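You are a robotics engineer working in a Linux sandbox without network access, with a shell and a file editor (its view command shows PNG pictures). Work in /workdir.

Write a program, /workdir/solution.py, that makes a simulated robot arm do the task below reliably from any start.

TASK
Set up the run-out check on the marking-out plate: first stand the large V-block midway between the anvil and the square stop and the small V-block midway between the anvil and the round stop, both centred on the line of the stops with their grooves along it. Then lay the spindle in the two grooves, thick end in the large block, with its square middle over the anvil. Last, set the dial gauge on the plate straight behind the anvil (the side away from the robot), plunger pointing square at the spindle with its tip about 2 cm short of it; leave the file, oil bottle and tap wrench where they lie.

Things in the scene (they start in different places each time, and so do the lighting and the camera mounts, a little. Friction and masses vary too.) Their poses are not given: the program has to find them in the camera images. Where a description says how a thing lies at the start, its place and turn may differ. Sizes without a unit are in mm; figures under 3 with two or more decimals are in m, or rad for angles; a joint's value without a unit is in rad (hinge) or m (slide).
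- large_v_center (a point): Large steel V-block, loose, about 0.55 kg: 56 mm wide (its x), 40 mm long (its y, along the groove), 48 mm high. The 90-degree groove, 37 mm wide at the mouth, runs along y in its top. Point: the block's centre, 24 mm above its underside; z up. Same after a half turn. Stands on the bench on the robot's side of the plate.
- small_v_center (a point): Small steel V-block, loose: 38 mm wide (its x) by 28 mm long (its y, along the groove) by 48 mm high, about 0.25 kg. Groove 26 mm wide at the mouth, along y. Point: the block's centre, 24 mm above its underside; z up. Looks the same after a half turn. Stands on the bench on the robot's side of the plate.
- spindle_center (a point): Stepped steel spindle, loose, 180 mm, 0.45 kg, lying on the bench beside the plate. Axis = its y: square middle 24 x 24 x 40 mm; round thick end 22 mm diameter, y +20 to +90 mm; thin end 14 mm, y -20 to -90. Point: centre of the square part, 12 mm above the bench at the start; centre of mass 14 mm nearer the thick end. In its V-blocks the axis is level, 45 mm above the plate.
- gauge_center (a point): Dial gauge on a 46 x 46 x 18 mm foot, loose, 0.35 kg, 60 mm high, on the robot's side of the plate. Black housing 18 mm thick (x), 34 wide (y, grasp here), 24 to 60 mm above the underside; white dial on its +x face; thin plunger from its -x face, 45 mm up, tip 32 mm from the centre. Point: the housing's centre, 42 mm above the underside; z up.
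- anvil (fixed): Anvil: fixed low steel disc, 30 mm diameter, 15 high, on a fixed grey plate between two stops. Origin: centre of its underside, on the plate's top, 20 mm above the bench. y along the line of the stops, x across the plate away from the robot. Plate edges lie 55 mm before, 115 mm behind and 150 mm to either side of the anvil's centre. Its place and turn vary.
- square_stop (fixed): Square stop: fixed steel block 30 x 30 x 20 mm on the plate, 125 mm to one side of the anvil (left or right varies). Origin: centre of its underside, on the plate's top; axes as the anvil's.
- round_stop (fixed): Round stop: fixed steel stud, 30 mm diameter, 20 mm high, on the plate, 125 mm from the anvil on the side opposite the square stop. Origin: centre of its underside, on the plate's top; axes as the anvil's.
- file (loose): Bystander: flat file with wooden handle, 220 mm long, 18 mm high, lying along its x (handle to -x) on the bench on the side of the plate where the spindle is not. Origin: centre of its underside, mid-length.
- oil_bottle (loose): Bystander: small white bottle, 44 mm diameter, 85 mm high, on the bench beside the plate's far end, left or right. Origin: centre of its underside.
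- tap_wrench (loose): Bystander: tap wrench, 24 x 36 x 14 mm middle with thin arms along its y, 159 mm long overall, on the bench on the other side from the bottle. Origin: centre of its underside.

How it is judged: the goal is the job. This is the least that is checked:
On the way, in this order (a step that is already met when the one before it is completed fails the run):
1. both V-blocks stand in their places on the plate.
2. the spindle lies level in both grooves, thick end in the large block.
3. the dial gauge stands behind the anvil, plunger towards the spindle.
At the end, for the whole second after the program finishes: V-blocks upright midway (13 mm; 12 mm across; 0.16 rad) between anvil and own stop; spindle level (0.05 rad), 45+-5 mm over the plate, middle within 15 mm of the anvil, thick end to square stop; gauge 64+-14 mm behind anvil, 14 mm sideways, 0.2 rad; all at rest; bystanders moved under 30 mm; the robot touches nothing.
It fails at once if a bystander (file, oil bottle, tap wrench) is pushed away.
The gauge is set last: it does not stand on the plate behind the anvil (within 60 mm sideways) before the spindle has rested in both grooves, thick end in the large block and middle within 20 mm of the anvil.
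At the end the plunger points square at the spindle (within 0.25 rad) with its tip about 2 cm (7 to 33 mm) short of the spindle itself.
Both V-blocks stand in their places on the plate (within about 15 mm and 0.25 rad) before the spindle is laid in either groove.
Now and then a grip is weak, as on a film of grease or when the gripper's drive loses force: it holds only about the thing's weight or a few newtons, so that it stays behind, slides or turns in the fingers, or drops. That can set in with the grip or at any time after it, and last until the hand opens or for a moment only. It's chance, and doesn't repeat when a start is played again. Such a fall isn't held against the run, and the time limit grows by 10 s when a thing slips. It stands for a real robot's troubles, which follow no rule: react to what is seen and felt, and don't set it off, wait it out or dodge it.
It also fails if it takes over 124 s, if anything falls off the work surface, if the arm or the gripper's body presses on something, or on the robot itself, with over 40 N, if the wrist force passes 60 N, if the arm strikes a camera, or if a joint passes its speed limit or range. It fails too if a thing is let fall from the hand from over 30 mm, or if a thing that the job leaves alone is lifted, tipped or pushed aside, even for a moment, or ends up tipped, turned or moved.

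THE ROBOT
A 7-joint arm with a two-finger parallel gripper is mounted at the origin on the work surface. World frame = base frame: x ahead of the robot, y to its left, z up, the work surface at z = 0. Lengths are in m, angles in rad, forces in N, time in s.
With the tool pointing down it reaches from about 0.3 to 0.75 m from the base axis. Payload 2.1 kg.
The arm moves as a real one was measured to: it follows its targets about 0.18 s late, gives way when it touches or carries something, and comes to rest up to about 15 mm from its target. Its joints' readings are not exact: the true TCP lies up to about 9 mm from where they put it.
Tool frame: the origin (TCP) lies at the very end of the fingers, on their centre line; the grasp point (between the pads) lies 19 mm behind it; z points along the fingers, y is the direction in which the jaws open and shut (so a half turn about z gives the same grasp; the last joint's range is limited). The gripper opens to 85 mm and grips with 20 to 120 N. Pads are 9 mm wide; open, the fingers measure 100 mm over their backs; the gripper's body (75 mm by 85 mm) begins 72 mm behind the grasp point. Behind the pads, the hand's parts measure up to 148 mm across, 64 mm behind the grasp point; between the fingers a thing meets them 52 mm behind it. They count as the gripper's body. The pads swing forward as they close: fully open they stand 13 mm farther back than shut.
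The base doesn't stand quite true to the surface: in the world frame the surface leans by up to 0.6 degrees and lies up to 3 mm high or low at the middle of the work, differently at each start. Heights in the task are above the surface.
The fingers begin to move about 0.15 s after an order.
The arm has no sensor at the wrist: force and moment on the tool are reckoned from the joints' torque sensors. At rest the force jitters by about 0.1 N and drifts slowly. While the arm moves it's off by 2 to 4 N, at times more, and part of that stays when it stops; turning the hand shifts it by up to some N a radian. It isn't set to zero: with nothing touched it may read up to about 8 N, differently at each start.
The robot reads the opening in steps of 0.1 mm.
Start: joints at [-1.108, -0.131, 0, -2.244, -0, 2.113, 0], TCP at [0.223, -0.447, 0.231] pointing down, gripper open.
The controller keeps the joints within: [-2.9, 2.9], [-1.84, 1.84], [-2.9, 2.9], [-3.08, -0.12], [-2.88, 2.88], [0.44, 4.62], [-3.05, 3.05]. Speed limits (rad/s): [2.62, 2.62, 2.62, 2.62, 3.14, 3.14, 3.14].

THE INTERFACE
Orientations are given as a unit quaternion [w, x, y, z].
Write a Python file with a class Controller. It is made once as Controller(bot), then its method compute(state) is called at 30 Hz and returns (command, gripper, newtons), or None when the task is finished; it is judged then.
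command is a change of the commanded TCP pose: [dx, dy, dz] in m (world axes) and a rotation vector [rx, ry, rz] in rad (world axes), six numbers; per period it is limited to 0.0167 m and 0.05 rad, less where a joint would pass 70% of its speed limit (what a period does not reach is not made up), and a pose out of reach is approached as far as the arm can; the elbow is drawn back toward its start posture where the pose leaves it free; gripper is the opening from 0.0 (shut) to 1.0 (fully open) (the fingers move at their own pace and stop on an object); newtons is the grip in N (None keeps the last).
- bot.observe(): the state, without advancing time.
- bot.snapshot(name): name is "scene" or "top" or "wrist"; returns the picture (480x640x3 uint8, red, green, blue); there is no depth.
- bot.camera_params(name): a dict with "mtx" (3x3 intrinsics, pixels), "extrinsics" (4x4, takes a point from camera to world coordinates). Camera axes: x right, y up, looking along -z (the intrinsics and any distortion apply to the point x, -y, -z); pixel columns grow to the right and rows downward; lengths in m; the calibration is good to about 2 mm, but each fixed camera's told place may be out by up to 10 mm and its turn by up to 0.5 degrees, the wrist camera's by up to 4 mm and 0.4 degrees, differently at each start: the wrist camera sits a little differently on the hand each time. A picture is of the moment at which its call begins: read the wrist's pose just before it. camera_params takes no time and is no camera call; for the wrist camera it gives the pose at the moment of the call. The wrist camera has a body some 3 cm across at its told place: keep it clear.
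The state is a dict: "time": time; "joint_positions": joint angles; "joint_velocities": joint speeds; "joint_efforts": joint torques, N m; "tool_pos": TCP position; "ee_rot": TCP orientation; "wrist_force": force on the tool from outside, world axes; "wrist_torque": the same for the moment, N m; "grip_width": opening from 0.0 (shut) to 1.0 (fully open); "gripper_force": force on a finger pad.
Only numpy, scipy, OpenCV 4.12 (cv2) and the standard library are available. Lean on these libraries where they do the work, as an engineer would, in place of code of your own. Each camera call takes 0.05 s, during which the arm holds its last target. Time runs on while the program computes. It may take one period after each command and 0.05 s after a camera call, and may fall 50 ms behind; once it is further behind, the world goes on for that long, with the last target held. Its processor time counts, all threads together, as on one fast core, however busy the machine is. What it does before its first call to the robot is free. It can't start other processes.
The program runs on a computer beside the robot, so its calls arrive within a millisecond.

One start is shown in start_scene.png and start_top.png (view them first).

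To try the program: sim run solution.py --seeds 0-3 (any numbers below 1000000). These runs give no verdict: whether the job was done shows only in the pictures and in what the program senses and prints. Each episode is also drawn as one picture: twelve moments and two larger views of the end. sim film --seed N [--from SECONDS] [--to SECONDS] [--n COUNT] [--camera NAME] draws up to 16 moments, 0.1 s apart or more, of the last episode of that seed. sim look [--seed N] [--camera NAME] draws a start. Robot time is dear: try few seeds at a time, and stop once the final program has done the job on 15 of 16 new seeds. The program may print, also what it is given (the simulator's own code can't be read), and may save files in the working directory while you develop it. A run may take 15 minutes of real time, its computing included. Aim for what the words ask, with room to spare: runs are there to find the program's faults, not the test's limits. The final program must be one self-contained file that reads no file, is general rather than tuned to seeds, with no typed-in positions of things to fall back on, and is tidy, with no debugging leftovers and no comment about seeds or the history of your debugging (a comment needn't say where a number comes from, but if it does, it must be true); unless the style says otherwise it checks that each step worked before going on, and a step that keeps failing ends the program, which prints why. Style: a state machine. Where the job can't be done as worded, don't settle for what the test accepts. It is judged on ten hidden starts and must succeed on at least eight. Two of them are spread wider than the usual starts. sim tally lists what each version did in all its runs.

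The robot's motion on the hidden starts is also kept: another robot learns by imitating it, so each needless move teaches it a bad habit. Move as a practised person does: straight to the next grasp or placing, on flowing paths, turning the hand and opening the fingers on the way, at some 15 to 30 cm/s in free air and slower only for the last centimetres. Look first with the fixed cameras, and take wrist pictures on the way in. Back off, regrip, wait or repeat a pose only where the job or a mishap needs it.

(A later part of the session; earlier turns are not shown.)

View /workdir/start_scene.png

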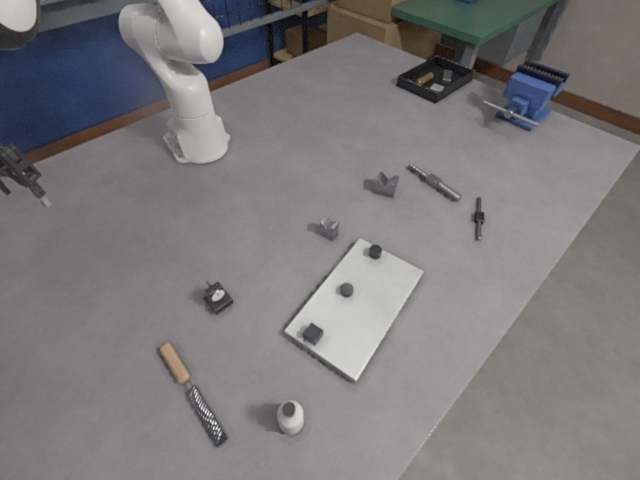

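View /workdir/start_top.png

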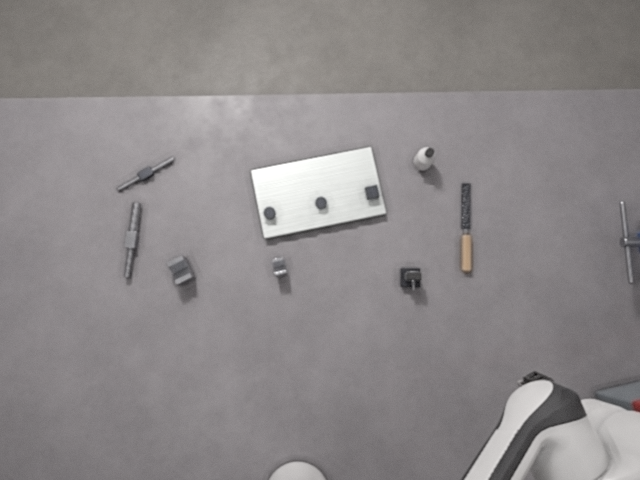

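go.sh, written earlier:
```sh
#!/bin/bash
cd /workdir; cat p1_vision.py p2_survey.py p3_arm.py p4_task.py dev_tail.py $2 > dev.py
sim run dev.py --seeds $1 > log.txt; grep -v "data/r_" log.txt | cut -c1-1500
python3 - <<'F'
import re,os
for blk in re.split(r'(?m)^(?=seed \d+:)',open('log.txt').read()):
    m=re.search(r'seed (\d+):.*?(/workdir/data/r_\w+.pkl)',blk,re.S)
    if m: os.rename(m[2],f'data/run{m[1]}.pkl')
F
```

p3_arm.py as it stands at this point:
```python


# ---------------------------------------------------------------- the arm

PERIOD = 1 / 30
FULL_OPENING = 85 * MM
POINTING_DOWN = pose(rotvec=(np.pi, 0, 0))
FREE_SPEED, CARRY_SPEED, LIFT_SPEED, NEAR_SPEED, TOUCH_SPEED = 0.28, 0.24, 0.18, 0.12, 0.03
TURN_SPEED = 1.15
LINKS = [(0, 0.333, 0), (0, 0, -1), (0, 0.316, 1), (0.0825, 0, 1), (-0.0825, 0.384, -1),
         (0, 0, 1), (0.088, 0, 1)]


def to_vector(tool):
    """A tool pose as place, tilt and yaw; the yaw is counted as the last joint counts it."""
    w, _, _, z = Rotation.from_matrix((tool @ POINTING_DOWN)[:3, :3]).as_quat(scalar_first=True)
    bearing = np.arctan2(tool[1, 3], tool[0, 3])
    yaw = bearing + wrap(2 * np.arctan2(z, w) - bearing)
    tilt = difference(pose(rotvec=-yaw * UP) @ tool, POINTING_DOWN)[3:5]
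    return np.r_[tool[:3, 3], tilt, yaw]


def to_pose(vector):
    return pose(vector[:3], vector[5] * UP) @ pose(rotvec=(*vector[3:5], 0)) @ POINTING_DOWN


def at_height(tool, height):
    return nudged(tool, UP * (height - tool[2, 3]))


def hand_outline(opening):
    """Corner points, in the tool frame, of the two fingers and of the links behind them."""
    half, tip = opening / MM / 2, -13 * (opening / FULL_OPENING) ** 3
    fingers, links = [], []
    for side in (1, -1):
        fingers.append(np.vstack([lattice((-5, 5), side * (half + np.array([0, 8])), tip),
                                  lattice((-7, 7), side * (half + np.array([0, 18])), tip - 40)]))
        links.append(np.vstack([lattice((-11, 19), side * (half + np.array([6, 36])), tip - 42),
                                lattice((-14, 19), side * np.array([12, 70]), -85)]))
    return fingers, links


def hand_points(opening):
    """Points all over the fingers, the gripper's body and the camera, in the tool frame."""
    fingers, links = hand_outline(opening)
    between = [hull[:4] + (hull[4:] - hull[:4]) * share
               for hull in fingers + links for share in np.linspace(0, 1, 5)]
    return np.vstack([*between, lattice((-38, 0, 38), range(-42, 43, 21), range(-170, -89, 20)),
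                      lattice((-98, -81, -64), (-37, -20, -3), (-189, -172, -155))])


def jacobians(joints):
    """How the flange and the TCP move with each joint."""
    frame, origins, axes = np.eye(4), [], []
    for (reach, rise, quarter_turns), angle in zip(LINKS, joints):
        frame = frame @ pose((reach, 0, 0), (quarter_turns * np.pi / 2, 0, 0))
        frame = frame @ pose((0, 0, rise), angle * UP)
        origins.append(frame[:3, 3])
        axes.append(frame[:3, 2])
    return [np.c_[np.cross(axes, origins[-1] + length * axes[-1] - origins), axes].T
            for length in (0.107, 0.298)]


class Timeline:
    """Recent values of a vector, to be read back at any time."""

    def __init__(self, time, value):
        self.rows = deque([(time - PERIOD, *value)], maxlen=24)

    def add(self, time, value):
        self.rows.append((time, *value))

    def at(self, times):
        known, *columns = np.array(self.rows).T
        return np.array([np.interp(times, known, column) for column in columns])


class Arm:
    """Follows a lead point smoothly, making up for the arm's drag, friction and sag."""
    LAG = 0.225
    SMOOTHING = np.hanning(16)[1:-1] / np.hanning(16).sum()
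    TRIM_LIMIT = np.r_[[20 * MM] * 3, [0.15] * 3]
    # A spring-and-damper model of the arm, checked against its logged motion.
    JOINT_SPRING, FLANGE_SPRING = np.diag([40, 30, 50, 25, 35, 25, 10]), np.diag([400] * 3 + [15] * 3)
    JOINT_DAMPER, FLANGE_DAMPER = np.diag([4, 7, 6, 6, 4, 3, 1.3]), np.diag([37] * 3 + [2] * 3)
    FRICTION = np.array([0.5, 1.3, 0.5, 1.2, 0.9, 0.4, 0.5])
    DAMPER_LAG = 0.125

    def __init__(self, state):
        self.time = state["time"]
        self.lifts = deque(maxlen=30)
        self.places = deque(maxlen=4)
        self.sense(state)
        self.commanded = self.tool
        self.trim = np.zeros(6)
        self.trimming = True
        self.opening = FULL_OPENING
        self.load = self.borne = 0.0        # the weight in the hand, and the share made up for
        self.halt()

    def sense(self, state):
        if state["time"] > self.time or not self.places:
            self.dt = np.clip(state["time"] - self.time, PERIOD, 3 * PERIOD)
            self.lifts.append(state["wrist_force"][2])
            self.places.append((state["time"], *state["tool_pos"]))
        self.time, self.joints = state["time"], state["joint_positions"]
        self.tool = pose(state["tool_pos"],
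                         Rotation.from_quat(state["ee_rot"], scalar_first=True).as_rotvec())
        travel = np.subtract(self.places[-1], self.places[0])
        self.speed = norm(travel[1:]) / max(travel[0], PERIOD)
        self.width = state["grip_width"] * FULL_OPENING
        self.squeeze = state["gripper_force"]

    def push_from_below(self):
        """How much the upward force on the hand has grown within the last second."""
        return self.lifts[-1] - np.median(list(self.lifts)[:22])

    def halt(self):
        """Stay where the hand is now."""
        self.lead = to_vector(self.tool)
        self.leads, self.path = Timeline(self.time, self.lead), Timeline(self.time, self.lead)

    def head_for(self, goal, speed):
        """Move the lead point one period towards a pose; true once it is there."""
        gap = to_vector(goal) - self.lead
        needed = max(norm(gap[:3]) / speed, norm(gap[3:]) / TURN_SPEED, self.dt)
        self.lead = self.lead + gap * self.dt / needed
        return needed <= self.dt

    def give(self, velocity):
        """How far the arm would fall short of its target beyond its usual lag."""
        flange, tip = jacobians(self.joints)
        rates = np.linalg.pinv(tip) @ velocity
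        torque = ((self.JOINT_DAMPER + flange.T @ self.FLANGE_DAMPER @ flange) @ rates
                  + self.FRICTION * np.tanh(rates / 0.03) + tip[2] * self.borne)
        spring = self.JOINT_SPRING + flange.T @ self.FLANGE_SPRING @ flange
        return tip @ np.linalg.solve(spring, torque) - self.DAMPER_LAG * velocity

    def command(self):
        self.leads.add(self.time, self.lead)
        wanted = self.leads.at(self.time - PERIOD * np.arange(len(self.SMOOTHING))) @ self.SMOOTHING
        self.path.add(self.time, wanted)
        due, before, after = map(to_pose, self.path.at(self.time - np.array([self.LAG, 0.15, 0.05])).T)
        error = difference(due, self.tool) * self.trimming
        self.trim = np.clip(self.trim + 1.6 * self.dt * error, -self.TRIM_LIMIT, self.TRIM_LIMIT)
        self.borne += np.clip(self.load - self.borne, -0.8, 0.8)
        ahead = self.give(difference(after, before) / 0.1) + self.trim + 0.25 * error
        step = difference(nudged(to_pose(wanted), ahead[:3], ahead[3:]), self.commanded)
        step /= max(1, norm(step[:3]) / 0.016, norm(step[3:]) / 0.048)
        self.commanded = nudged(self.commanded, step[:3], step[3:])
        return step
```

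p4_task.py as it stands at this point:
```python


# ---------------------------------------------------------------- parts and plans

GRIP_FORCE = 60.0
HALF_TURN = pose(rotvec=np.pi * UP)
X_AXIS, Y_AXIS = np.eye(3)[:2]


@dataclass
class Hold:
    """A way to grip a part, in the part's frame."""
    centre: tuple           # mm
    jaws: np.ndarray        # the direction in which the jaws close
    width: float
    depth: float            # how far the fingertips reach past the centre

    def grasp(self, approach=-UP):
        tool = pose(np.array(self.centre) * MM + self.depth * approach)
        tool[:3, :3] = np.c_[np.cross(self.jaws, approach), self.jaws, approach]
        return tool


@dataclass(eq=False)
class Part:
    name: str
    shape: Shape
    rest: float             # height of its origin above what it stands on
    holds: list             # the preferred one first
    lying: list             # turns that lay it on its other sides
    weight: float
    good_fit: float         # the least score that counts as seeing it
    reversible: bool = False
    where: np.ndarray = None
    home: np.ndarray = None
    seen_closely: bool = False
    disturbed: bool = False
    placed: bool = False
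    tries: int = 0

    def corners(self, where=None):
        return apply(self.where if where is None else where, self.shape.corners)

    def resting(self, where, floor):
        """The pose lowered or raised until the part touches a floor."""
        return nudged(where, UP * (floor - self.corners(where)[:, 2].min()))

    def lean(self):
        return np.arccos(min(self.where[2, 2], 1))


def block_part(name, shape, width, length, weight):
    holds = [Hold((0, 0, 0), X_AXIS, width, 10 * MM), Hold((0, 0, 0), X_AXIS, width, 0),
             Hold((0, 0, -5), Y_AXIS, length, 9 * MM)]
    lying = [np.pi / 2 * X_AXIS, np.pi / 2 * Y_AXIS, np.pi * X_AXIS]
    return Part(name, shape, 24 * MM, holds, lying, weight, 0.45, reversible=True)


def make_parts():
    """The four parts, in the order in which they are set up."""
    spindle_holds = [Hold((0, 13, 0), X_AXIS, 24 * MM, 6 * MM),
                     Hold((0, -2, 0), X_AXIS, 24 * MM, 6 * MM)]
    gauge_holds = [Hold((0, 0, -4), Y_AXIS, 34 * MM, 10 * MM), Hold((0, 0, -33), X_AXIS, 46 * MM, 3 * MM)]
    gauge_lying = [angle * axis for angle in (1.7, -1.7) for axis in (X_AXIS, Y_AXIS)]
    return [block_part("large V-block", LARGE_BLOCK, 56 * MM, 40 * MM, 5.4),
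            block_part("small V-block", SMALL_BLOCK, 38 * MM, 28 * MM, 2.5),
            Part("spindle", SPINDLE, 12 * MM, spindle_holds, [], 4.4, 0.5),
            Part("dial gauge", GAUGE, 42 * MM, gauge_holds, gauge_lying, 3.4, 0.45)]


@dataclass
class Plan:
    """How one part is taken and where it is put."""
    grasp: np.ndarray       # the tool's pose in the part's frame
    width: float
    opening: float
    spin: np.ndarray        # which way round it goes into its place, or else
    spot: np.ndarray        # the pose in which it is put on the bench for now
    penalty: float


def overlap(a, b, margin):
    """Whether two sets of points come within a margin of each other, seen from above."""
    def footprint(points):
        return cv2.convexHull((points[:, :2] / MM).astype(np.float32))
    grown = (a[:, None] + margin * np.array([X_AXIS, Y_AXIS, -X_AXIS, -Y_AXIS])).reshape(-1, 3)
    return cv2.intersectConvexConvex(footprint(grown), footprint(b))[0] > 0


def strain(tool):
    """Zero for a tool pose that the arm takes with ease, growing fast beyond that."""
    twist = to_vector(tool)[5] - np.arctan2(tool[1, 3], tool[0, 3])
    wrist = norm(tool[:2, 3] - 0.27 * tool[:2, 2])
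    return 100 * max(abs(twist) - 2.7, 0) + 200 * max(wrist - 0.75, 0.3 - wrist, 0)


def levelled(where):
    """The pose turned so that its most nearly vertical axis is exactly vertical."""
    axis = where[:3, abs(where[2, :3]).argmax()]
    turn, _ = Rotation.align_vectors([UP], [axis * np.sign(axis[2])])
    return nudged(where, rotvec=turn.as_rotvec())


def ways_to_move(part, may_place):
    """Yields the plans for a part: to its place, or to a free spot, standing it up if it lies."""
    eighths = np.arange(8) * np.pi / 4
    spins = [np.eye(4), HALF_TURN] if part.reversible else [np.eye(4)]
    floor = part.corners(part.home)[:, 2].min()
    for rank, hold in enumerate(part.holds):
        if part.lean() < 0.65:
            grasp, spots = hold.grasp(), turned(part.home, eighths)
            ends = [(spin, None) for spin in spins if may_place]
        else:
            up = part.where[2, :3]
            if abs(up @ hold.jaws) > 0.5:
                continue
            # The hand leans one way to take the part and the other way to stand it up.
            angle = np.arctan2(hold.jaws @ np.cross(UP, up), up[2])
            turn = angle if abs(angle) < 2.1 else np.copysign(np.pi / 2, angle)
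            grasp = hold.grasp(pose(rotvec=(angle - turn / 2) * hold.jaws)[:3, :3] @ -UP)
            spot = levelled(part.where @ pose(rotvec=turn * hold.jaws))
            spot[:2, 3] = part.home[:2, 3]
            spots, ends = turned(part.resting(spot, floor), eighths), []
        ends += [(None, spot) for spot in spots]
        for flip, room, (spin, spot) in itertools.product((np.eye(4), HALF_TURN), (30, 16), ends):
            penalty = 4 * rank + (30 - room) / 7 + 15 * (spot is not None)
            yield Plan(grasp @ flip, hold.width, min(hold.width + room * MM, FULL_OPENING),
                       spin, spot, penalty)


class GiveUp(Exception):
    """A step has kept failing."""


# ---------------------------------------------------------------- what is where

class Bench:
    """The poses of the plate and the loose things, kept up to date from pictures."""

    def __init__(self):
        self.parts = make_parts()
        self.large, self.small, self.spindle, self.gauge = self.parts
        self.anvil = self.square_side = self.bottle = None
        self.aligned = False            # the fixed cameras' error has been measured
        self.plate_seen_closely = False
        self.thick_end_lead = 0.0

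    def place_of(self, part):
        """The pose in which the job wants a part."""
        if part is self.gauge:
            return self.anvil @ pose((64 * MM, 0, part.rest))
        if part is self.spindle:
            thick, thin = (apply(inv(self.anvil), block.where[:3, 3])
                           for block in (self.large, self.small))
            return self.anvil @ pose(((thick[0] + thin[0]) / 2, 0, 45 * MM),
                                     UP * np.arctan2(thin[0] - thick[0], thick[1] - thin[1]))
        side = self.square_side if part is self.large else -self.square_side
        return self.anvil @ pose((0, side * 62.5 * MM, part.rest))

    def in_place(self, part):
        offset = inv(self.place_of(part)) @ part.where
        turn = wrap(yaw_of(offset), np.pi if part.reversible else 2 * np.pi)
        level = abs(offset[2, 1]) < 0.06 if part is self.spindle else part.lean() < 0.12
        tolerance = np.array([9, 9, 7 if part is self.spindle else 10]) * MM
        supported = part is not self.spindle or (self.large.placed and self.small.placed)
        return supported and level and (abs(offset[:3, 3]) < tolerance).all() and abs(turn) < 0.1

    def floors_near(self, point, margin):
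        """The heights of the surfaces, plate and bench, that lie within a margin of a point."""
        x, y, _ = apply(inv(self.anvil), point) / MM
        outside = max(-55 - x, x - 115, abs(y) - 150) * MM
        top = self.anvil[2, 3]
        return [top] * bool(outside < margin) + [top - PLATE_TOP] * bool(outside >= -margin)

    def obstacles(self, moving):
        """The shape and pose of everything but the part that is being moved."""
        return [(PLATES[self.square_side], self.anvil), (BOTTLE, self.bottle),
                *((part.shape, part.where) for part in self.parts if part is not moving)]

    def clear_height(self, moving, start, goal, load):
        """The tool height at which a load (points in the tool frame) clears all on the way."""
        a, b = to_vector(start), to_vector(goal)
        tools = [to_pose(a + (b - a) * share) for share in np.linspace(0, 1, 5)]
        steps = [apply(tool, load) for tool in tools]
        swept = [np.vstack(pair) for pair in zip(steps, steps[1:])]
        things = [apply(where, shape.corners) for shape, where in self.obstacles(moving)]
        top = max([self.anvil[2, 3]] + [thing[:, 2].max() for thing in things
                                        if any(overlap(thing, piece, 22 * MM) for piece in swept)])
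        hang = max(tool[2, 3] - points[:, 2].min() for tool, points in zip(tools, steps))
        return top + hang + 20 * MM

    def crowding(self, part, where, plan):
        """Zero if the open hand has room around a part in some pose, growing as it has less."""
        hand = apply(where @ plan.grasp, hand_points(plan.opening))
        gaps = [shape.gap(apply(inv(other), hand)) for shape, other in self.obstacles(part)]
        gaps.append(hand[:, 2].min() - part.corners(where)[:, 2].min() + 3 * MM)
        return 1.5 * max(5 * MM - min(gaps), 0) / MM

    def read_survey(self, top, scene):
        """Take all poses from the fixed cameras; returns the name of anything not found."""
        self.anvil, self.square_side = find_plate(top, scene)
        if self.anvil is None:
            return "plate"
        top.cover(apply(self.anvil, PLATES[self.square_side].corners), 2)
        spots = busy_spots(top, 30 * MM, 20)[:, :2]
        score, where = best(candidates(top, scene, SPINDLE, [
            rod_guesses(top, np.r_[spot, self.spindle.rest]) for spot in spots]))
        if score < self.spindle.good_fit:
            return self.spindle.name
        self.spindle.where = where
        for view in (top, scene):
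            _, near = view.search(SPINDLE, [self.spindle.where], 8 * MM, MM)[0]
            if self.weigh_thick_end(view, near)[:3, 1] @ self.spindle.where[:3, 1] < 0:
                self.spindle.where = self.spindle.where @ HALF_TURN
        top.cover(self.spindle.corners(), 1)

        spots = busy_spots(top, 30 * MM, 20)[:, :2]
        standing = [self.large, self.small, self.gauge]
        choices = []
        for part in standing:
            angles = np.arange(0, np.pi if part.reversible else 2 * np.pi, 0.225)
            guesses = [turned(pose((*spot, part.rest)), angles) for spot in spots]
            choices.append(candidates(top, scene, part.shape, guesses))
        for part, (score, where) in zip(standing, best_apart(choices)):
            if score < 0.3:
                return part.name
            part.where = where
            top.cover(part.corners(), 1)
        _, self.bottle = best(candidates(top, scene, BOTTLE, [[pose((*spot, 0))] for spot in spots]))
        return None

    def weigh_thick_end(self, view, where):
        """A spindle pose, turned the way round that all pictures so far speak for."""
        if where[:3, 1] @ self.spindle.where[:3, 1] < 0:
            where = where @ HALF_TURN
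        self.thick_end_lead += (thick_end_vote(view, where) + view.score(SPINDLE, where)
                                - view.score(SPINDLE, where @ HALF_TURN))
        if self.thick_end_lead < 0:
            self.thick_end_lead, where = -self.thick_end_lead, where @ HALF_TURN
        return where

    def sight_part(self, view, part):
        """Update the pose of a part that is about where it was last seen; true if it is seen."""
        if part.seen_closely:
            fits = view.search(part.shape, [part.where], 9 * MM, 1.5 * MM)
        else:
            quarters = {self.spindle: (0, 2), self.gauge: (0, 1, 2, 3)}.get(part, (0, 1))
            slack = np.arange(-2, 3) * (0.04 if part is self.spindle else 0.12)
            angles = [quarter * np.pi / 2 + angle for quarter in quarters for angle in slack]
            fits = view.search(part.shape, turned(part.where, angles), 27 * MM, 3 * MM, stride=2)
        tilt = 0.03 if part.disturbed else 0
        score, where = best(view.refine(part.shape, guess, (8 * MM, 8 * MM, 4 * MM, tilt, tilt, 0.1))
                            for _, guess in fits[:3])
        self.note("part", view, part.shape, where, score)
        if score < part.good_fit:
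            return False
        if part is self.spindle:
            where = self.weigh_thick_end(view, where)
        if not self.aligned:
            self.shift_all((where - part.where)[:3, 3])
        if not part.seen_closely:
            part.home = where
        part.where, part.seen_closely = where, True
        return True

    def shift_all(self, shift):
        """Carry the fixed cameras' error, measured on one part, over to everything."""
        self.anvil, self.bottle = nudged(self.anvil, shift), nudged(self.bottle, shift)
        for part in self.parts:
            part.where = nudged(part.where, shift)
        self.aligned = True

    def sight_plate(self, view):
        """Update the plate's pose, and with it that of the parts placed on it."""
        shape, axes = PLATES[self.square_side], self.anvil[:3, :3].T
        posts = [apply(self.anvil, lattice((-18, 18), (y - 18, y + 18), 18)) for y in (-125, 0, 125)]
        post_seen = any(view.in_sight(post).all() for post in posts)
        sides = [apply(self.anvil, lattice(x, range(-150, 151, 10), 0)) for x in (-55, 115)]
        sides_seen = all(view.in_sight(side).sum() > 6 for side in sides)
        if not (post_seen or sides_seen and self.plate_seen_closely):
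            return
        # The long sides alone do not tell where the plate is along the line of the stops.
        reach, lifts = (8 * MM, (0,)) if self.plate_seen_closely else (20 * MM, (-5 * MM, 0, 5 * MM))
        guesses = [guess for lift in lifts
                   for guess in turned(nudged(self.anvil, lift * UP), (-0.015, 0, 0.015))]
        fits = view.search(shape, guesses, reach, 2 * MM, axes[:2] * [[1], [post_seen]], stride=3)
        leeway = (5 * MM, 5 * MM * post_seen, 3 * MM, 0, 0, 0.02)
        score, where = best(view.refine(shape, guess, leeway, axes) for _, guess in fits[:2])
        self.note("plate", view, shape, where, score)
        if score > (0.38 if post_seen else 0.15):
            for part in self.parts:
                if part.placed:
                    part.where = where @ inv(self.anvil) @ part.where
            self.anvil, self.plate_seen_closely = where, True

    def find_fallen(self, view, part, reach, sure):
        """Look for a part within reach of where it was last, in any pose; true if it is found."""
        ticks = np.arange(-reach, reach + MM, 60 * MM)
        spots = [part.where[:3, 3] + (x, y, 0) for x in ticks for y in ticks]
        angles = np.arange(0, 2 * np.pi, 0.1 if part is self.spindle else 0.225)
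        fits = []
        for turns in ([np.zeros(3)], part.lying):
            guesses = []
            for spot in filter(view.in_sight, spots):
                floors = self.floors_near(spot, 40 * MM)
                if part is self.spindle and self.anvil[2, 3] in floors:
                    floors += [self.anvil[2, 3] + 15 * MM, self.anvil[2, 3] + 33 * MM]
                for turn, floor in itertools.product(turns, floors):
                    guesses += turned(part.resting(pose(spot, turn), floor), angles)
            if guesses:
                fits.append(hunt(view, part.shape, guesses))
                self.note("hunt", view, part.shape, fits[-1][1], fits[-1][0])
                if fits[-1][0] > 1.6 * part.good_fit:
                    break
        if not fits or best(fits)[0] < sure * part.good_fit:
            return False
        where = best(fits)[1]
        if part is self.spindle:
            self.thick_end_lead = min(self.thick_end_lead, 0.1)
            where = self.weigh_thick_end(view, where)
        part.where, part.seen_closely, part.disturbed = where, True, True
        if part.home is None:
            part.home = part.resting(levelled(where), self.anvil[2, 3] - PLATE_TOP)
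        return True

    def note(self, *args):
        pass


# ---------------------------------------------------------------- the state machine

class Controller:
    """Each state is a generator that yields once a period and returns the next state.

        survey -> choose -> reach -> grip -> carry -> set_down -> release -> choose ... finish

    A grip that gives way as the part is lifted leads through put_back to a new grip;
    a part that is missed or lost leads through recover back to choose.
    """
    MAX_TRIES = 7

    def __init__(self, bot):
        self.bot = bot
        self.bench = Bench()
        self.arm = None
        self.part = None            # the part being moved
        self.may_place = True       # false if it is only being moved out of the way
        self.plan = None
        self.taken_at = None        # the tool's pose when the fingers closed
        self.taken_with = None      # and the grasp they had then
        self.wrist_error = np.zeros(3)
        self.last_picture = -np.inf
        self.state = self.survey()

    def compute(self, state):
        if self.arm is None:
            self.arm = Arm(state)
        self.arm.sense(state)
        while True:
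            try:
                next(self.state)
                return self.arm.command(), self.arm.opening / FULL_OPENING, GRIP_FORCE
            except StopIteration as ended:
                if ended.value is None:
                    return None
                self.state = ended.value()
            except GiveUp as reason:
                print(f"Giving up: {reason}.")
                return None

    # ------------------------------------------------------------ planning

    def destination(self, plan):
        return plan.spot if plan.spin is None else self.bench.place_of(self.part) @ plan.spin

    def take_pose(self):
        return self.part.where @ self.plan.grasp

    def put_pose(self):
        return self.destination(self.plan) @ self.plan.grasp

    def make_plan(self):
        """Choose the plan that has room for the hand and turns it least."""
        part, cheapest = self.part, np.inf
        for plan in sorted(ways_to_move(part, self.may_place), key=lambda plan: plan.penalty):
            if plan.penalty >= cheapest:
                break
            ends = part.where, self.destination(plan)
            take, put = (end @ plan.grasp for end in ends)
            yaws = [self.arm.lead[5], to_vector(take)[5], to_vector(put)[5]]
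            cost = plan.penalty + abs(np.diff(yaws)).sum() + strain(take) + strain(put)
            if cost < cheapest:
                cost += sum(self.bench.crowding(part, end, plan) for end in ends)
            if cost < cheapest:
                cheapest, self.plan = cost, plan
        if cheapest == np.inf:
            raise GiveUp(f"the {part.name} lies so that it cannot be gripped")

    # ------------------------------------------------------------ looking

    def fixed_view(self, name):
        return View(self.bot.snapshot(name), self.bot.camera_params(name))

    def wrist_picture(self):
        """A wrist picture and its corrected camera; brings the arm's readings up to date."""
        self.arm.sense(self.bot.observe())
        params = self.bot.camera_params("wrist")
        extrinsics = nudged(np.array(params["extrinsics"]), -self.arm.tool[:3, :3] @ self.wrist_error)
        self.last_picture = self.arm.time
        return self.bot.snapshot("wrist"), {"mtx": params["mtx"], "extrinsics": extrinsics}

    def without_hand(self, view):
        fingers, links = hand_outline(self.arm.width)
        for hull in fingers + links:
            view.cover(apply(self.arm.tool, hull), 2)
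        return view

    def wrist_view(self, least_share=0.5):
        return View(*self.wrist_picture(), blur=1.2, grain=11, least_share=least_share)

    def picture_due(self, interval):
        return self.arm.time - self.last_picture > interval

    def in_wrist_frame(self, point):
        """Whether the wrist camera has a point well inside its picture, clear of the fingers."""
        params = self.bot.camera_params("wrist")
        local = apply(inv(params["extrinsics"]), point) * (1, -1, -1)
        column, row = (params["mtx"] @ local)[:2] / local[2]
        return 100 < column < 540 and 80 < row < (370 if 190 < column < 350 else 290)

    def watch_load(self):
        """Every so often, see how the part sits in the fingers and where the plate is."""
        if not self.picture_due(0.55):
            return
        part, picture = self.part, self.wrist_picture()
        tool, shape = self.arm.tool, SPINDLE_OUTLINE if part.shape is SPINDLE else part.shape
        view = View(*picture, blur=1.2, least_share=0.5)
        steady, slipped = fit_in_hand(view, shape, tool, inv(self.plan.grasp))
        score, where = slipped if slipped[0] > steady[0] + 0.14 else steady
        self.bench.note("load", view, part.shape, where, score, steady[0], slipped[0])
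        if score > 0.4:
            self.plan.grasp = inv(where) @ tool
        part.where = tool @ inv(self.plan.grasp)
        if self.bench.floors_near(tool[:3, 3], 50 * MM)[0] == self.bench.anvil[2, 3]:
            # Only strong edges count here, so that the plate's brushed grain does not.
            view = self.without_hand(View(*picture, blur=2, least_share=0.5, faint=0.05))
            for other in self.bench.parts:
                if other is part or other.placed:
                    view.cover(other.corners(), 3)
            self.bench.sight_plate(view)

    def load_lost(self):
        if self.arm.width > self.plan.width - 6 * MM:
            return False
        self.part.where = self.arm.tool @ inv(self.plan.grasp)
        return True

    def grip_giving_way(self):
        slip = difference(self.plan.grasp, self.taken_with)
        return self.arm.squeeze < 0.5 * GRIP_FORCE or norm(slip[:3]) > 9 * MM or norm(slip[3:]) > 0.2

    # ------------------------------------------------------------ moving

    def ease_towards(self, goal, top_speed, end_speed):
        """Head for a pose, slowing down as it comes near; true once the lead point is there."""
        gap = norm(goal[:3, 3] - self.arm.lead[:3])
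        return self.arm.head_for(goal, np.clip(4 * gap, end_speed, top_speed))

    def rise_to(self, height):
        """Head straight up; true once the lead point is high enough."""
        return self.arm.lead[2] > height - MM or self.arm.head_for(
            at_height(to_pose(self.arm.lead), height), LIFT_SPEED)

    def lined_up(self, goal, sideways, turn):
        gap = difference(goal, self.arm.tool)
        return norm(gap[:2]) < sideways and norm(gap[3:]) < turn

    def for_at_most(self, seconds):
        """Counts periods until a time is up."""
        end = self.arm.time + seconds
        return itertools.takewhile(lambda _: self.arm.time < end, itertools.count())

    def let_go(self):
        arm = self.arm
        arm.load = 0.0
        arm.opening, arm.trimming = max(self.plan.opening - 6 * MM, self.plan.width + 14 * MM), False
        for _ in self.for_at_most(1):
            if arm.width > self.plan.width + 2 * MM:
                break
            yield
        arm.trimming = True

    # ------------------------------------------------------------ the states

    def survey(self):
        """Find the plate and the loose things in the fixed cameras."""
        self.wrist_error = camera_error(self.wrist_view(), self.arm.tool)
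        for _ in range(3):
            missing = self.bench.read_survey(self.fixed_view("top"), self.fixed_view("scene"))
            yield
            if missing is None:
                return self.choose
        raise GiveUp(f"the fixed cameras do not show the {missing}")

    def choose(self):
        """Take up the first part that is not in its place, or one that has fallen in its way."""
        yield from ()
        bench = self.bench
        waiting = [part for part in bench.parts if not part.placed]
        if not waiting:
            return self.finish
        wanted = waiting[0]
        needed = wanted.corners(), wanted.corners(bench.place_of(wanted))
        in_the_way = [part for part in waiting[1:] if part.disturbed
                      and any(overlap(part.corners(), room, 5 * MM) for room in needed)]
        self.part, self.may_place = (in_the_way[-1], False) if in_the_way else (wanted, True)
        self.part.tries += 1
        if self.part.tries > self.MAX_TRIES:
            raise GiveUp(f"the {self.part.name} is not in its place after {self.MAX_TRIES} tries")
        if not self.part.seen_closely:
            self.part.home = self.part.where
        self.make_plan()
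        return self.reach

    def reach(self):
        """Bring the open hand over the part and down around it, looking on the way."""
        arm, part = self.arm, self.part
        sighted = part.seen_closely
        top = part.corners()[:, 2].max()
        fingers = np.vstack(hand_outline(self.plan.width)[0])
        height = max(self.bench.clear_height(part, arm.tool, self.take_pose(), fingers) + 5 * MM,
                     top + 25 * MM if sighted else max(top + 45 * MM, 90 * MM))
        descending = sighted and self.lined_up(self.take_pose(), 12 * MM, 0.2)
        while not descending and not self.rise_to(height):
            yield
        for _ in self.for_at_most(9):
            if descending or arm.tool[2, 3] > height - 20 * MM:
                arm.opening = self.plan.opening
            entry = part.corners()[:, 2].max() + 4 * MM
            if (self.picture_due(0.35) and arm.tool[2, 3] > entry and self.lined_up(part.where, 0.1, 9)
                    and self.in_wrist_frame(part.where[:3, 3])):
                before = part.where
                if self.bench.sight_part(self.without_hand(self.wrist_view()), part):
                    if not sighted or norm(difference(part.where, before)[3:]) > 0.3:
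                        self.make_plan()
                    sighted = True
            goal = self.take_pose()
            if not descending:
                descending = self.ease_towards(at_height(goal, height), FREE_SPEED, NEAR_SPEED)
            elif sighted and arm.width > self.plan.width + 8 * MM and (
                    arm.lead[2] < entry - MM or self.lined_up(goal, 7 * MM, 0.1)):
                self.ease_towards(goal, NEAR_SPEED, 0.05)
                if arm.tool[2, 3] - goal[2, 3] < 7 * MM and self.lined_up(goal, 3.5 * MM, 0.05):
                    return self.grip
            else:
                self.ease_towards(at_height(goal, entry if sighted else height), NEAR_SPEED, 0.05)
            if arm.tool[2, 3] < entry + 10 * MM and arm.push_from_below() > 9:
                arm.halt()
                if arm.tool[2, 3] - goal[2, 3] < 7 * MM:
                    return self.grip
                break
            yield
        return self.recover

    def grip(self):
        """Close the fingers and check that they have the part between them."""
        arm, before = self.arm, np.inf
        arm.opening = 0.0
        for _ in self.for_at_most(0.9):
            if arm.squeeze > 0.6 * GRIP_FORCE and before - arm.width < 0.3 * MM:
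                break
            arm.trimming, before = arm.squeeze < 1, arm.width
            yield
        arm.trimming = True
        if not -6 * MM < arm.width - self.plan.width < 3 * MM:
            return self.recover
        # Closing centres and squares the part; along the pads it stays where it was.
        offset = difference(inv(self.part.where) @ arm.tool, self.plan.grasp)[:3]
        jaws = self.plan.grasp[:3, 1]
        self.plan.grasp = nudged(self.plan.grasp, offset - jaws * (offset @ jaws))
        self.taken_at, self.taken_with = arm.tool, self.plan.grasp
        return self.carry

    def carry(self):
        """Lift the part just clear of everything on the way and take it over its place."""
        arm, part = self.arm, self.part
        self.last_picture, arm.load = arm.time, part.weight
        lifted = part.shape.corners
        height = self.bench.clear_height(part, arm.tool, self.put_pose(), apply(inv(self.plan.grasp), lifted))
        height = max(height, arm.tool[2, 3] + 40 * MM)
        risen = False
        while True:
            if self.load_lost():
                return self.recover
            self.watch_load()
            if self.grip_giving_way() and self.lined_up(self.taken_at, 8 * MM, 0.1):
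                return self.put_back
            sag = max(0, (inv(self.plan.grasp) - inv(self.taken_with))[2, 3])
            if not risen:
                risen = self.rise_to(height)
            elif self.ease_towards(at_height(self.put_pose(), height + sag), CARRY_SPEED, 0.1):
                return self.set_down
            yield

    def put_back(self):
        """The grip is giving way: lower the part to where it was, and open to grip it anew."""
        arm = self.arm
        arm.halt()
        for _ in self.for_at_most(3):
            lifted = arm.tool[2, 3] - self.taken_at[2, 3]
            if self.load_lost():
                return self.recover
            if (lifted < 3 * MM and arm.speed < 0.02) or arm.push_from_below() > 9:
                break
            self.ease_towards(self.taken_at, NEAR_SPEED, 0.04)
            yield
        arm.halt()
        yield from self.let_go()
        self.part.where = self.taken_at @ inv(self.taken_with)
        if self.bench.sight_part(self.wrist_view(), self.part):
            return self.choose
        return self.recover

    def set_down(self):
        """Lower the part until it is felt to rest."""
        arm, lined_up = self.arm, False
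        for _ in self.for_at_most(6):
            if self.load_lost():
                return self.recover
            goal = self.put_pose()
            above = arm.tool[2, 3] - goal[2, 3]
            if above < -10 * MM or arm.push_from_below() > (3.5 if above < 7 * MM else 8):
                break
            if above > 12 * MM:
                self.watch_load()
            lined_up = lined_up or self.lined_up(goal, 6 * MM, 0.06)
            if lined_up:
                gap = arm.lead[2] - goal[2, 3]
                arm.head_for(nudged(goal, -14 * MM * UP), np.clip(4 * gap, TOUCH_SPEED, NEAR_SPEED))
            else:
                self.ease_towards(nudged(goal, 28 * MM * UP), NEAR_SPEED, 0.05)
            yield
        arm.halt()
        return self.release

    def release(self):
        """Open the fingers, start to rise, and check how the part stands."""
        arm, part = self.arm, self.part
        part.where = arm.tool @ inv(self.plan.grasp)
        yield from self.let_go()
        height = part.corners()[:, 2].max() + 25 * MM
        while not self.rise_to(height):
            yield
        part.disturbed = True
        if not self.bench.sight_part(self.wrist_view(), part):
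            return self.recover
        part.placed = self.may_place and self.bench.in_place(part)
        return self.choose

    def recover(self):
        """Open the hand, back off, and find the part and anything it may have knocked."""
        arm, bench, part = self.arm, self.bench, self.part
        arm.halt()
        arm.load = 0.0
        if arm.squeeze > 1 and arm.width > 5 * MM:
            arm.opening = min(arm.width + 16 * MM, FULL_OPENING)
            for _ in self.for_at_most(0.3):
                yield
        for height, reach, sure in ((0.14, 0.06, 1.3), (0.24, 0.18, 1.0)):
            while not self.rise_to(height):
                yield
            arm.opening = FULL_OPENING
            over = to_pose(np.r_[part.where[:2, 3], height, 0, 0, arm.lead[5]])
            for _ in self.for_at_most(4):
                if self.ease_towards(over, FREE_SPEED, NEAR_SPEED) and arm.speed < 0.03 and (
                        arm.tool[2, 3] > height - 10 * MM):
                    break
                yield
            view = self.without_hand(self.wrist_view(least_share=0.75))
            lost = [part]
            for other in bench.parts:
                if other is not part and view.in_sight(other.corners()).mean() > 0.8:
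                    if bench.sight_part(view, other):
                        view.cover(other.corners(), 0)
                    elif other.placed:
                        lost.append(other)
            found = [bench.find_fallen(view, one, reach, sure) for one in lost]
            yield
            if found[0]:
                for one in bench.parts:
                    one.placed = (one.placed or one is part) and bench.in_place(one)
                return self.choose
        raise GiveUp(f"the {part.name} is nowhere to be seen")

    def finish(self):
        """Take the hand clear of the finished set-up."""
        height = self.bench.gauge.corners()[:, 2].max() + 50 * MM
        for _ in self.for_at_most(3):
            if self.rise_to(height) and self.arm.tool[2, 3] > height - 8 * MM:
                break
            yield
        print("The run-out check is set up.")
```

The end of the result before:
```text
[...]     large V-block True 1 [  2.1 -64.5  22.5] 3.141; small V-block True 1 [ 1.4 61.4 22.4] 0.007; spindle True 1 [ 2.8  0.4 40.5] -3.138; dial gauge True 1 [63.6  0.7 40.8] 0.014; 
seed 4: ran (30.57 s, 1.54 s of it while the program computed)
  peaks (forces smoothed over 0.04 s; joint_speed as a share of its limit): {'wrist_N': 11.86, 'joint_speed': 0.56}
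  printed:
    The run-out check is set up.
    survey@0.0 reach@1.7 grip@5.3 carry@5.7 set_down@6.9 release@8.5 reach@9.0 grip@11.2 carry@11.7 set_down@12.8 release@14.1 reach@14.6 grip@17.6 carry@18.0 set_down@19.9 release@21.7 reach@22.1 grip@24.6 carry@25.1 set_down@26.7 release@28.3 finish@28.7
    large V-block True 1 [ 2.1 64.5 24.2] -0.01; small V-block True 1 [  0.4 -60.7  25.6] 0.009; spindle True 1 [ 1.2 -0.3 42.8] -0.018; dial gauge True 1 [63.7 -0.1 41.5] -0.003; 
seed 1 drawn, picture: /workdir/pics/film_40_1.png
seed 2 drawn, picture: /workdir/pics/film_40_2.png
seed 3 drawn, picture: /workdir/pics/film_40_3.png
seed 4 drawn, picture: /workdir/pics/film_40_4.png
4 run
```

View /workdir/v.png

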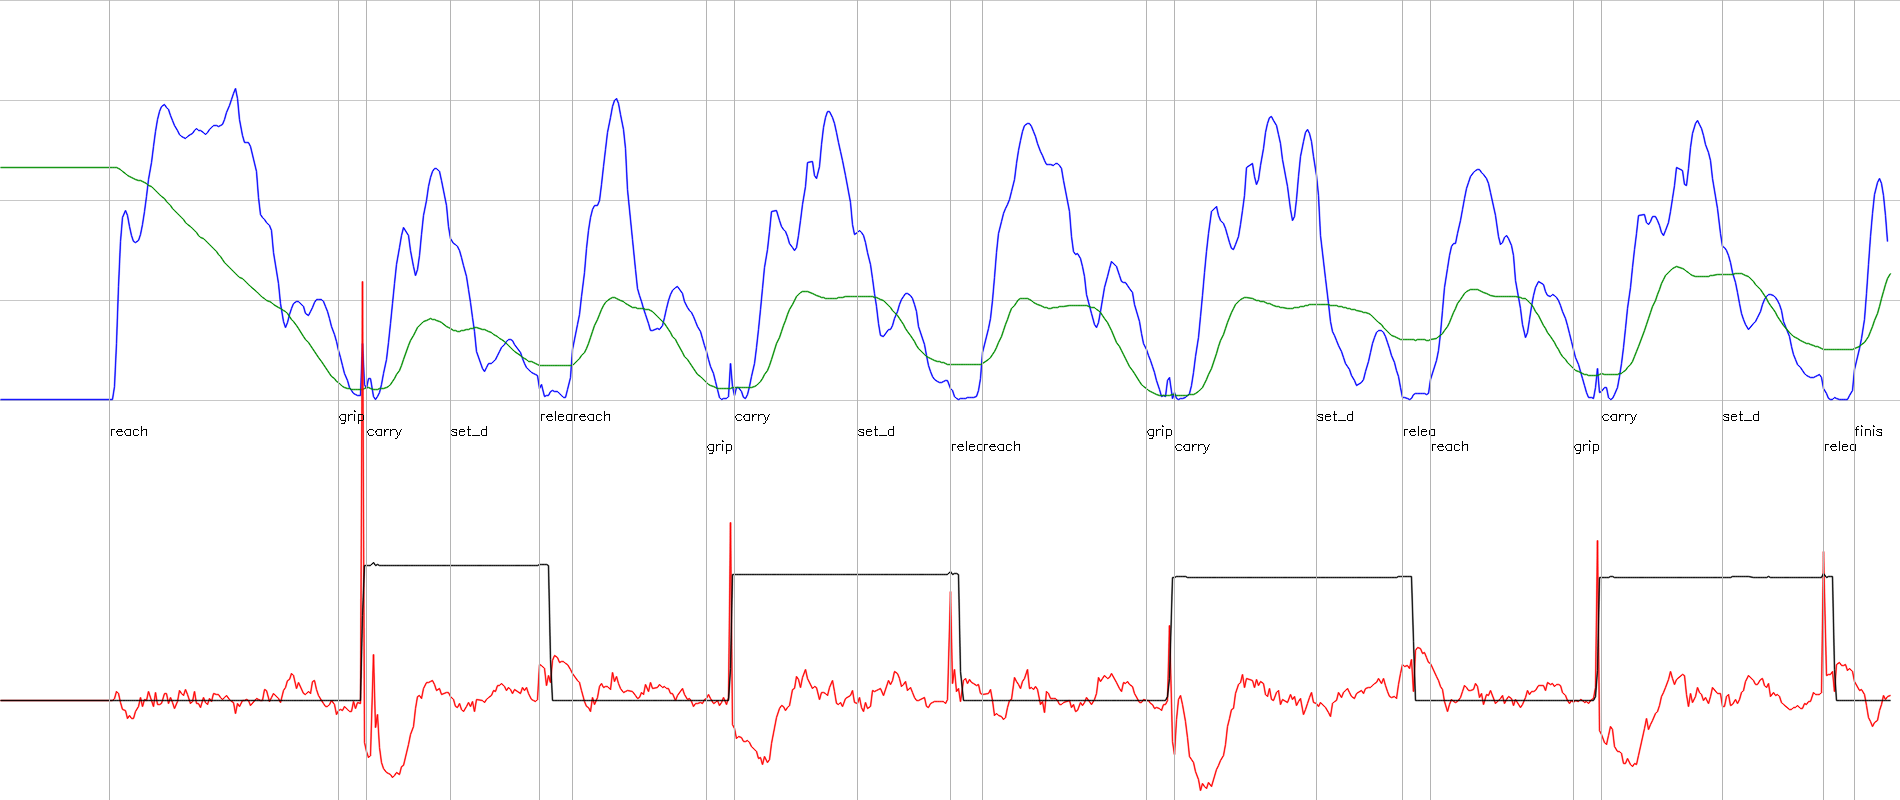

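```bash
cd /workdir; cat > ed.py <<'E'
def sub(fn,*pairs):
    s=open(fn).read()
    for a,b in pairs:
        assert a in s,(fn,a); s=s.replace(a,b)
    open(fn,'w').write(s)
E
python3 - <<'E'
from ed import sub
sub('p3_arm.py',('''    def add(self, time, value):
''','''    def add(self, time, value):
        if time - self.rows[-1][0] > 4 * PERIOD:        # the last value stood during a pause
            self.rows.append((time - PERIOD, *self.rows[-1][1:]))
'''),("""            self.dt = np.clip(state["time"] - self.time, PERIOD, 3 * PERIOD)
""","""            elapsed = state["time"] - self.time
            self.dt = elapsed if PERIOD < elapsed < 4 * PERIOD else PERIOD
"""))
sub('p4_task.py',("self.lined_up(goal, 7 * MM, 0.1)","self.lined_up(goal, 13 * MM, 0.15)"),("self.lined_up(goal, 6 * MM, 0.06)","self.lined_up(goal, 12 * MM, 0.12)"),
("""        height = self.bench.gauge.corners()[:, 2].max() + 50 * MM
""","""        height = self.bench.gauge.corners()[:, 2].max() + 40 * MM
"""),("self.arm.tool[2, 3] > height - 8 * MM:","self.arm.tool[2, 3] > height - 8 * MM and self.arm.speed < 0.03:"))
E
cat > drop.py <<'E'

_Dev=Controller
class Controller(_Dev):
    WHICH=(0,1,2,3)
    def __init__(s,bot):
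        super().__init__(bot)
        s.rng=np.random.default_rng(int(abs(bot.camera_params('top')['extrinsics'][0][3])*1e7))
        s.todo={s.bench.parts[i]:s.rng.uniform(.15,1.) for i in s.rng.choice(s.WHICH,2,replace=False)}; s.until=0
    def compute(s,st):
        r=super().compute(st)
        if r is None: return r
        if s.state.__name__ in('carry','set_down') and s.part in s.todo:
            tot=norm((s.put_pose()-s.taken_at)[:2,3]);d=norm((s.arm.tool-s.taken_at)[:2,3])
            if d>s.todo[s.part]*tot*.95:
                s.ev.append('[DROP %s %.2f]'%(s.part.name,s.todo.pop(s.part))); s.until=st['time']+.2; s.w=s.plan.width+.004
        if st['time']<s.until: return r[0],s.w/.085,r[2]
        return r
E
./go.sh 5-8 drop.py
```

```text
seed 5: ran (84.13 s, 5.9 s of it while the program computed)
  peaks (forces smoothed over 0.04 s; joint_speed as a share of its limit): {'wrist_N': 13.82, 'joint_speed': 0.69}
  printed:
    Giving up: the small V-block is not in its place after 7 tries.
    survey@0.0 reach@1.8 grip@4.8 carry@5.3 set_down@6.7 release@8.1 reach@8.6 grip@10.5 carry@11.0 [DROP small V-block 0.22] recover@12.6 reach@14.6 grip@16.9 carry@17.4 set_down@19.0 release@25.0 recover@25.5 reach@28.2 recover@37.2 reach@39.2 recover@48.2 reach@50.0 recover@59.0 reach@60.9 recover@70.0 reach@71.9 recover@80.9 choose@82.7
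    large V-block True 1 [ -1.2 -62.5  27. ] -3.105; small V-block False 8 [-118.7 -108.3   -1.1] 1.943; spindle False 0 [-150.5 -401.5  -11.3] -1.524; dial gauge False 0 [-256.3  159.6   18.7] 0.341; 
seed 6: stopped at 69.70 s: joint 6 passed its speed limit (69.7 s, 21.42 s of it while the program computed)
  peaks (forces smoothed over 0.04 s; joint_speed as a share of its limit): {'wrist_N': 24.02, 'joint_speed': 1.77}
seed 7: stopped at 63.77 s: the program stopped with an error, or used up its computing time (63.77 s, 7.37 s of it while the program computed)
  peaks (forces smoothed over 0.04 s; joint_speed as a share of its limit): {'wrist_N': 46.87, 'joint_speed': 0.5}
  printed:
    Traceback (most recent call last):
      File "/workdir/dev.py", line 1380, in compute
        r=super().compute(st)
      File "/workdir/dev.py", line 1369, in compute
    OSError: [Errno 27] File too large
    The run-out check is set up.
    survey@0.0 reach@1.7 grip@5.3 carry@5.7 recover@6.3 reach@7.8 grip@9.2 carry@9.7 [DROP large V-block 0.65] set_down@11.2 recover@11.5 reach@13.0 grip@14.3 carry@14.8 set_down@15.2 release@16.5 reach@17.0 grip@19.6 carry@20.1 set_down@21.6 release@22.9 reach@23.4 grip@26.1 carry@26.5 [DROP spindle 0.57] recover@28.8 reach@32.5 grip@34.0 carry@34.4 set_down@35.2 release@36.6 reach@37.1 recover@46.1 reach@49.8 grip@51.6 carry@52.1 set_down@53.6 release@55.2 reach@55.6 grip@58.2 carry@58.6 set_down@61.0 release@62.6 finish@63.1
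    large V-block True 3 [-0.8 63.3 24.6] 0.014; small V-block True 2 [  0.2 -61.4  20.5] 0.001; spindle True 3 [ 3.2 -2.7 42.8] 0.001; dial gauge True 1 [66.5  1.4 39.1] 0.019; 
seed 8: ran (46.66 s, 10.31 s of it while the program computed)
  peaks (forces smoothed over 0.04 s; joint_speed as a share of its limit): {'wrist_N': 15.12, 'joint_speed': 0.57}
  printed:
    Giving up: the small V-block is not in its place after 7 tries.
    survey@0.0 reach@1.8 grip@4.5 carry@4.9 set_down@6.4 release@7.7 reach@8.2 grip@10.4 carry@10.8 [DROP small V-block 0.16] recover@12.2 reach@14.4 recover@16.1 reach@19.2 grip@21.1 recover@21.5 reach@24.0 recover@25.8 reach@29.0 grip@30.7 recover@31.6 reach@34.0 recover@35.9 reach@38.8 grip@40.7 carry@41.2 put_back@41.8 recover@42.7 choose@45.3
    large V-block True 1 [  0.6 -64.5  24.4] -0.004; small V-block False 8 [-82.3 109.6  -6.8] -3.121; spindle False 0 [-197.1 -285.   -12.9] -1.83; dial gauge False 0 [-194.6  302.4   12.6] -0.006; 
seed 5 drawn, picture: /workdir/pics/film_44_5.png
seed 6 drawn, picture: /workdir/pics/film_44_6.png
seed 7 drawn, picture: /workdir/pics/film_44_7.png
seed 8 drawn, picture: /workdir/pics/film_44_8.png
4 run
```

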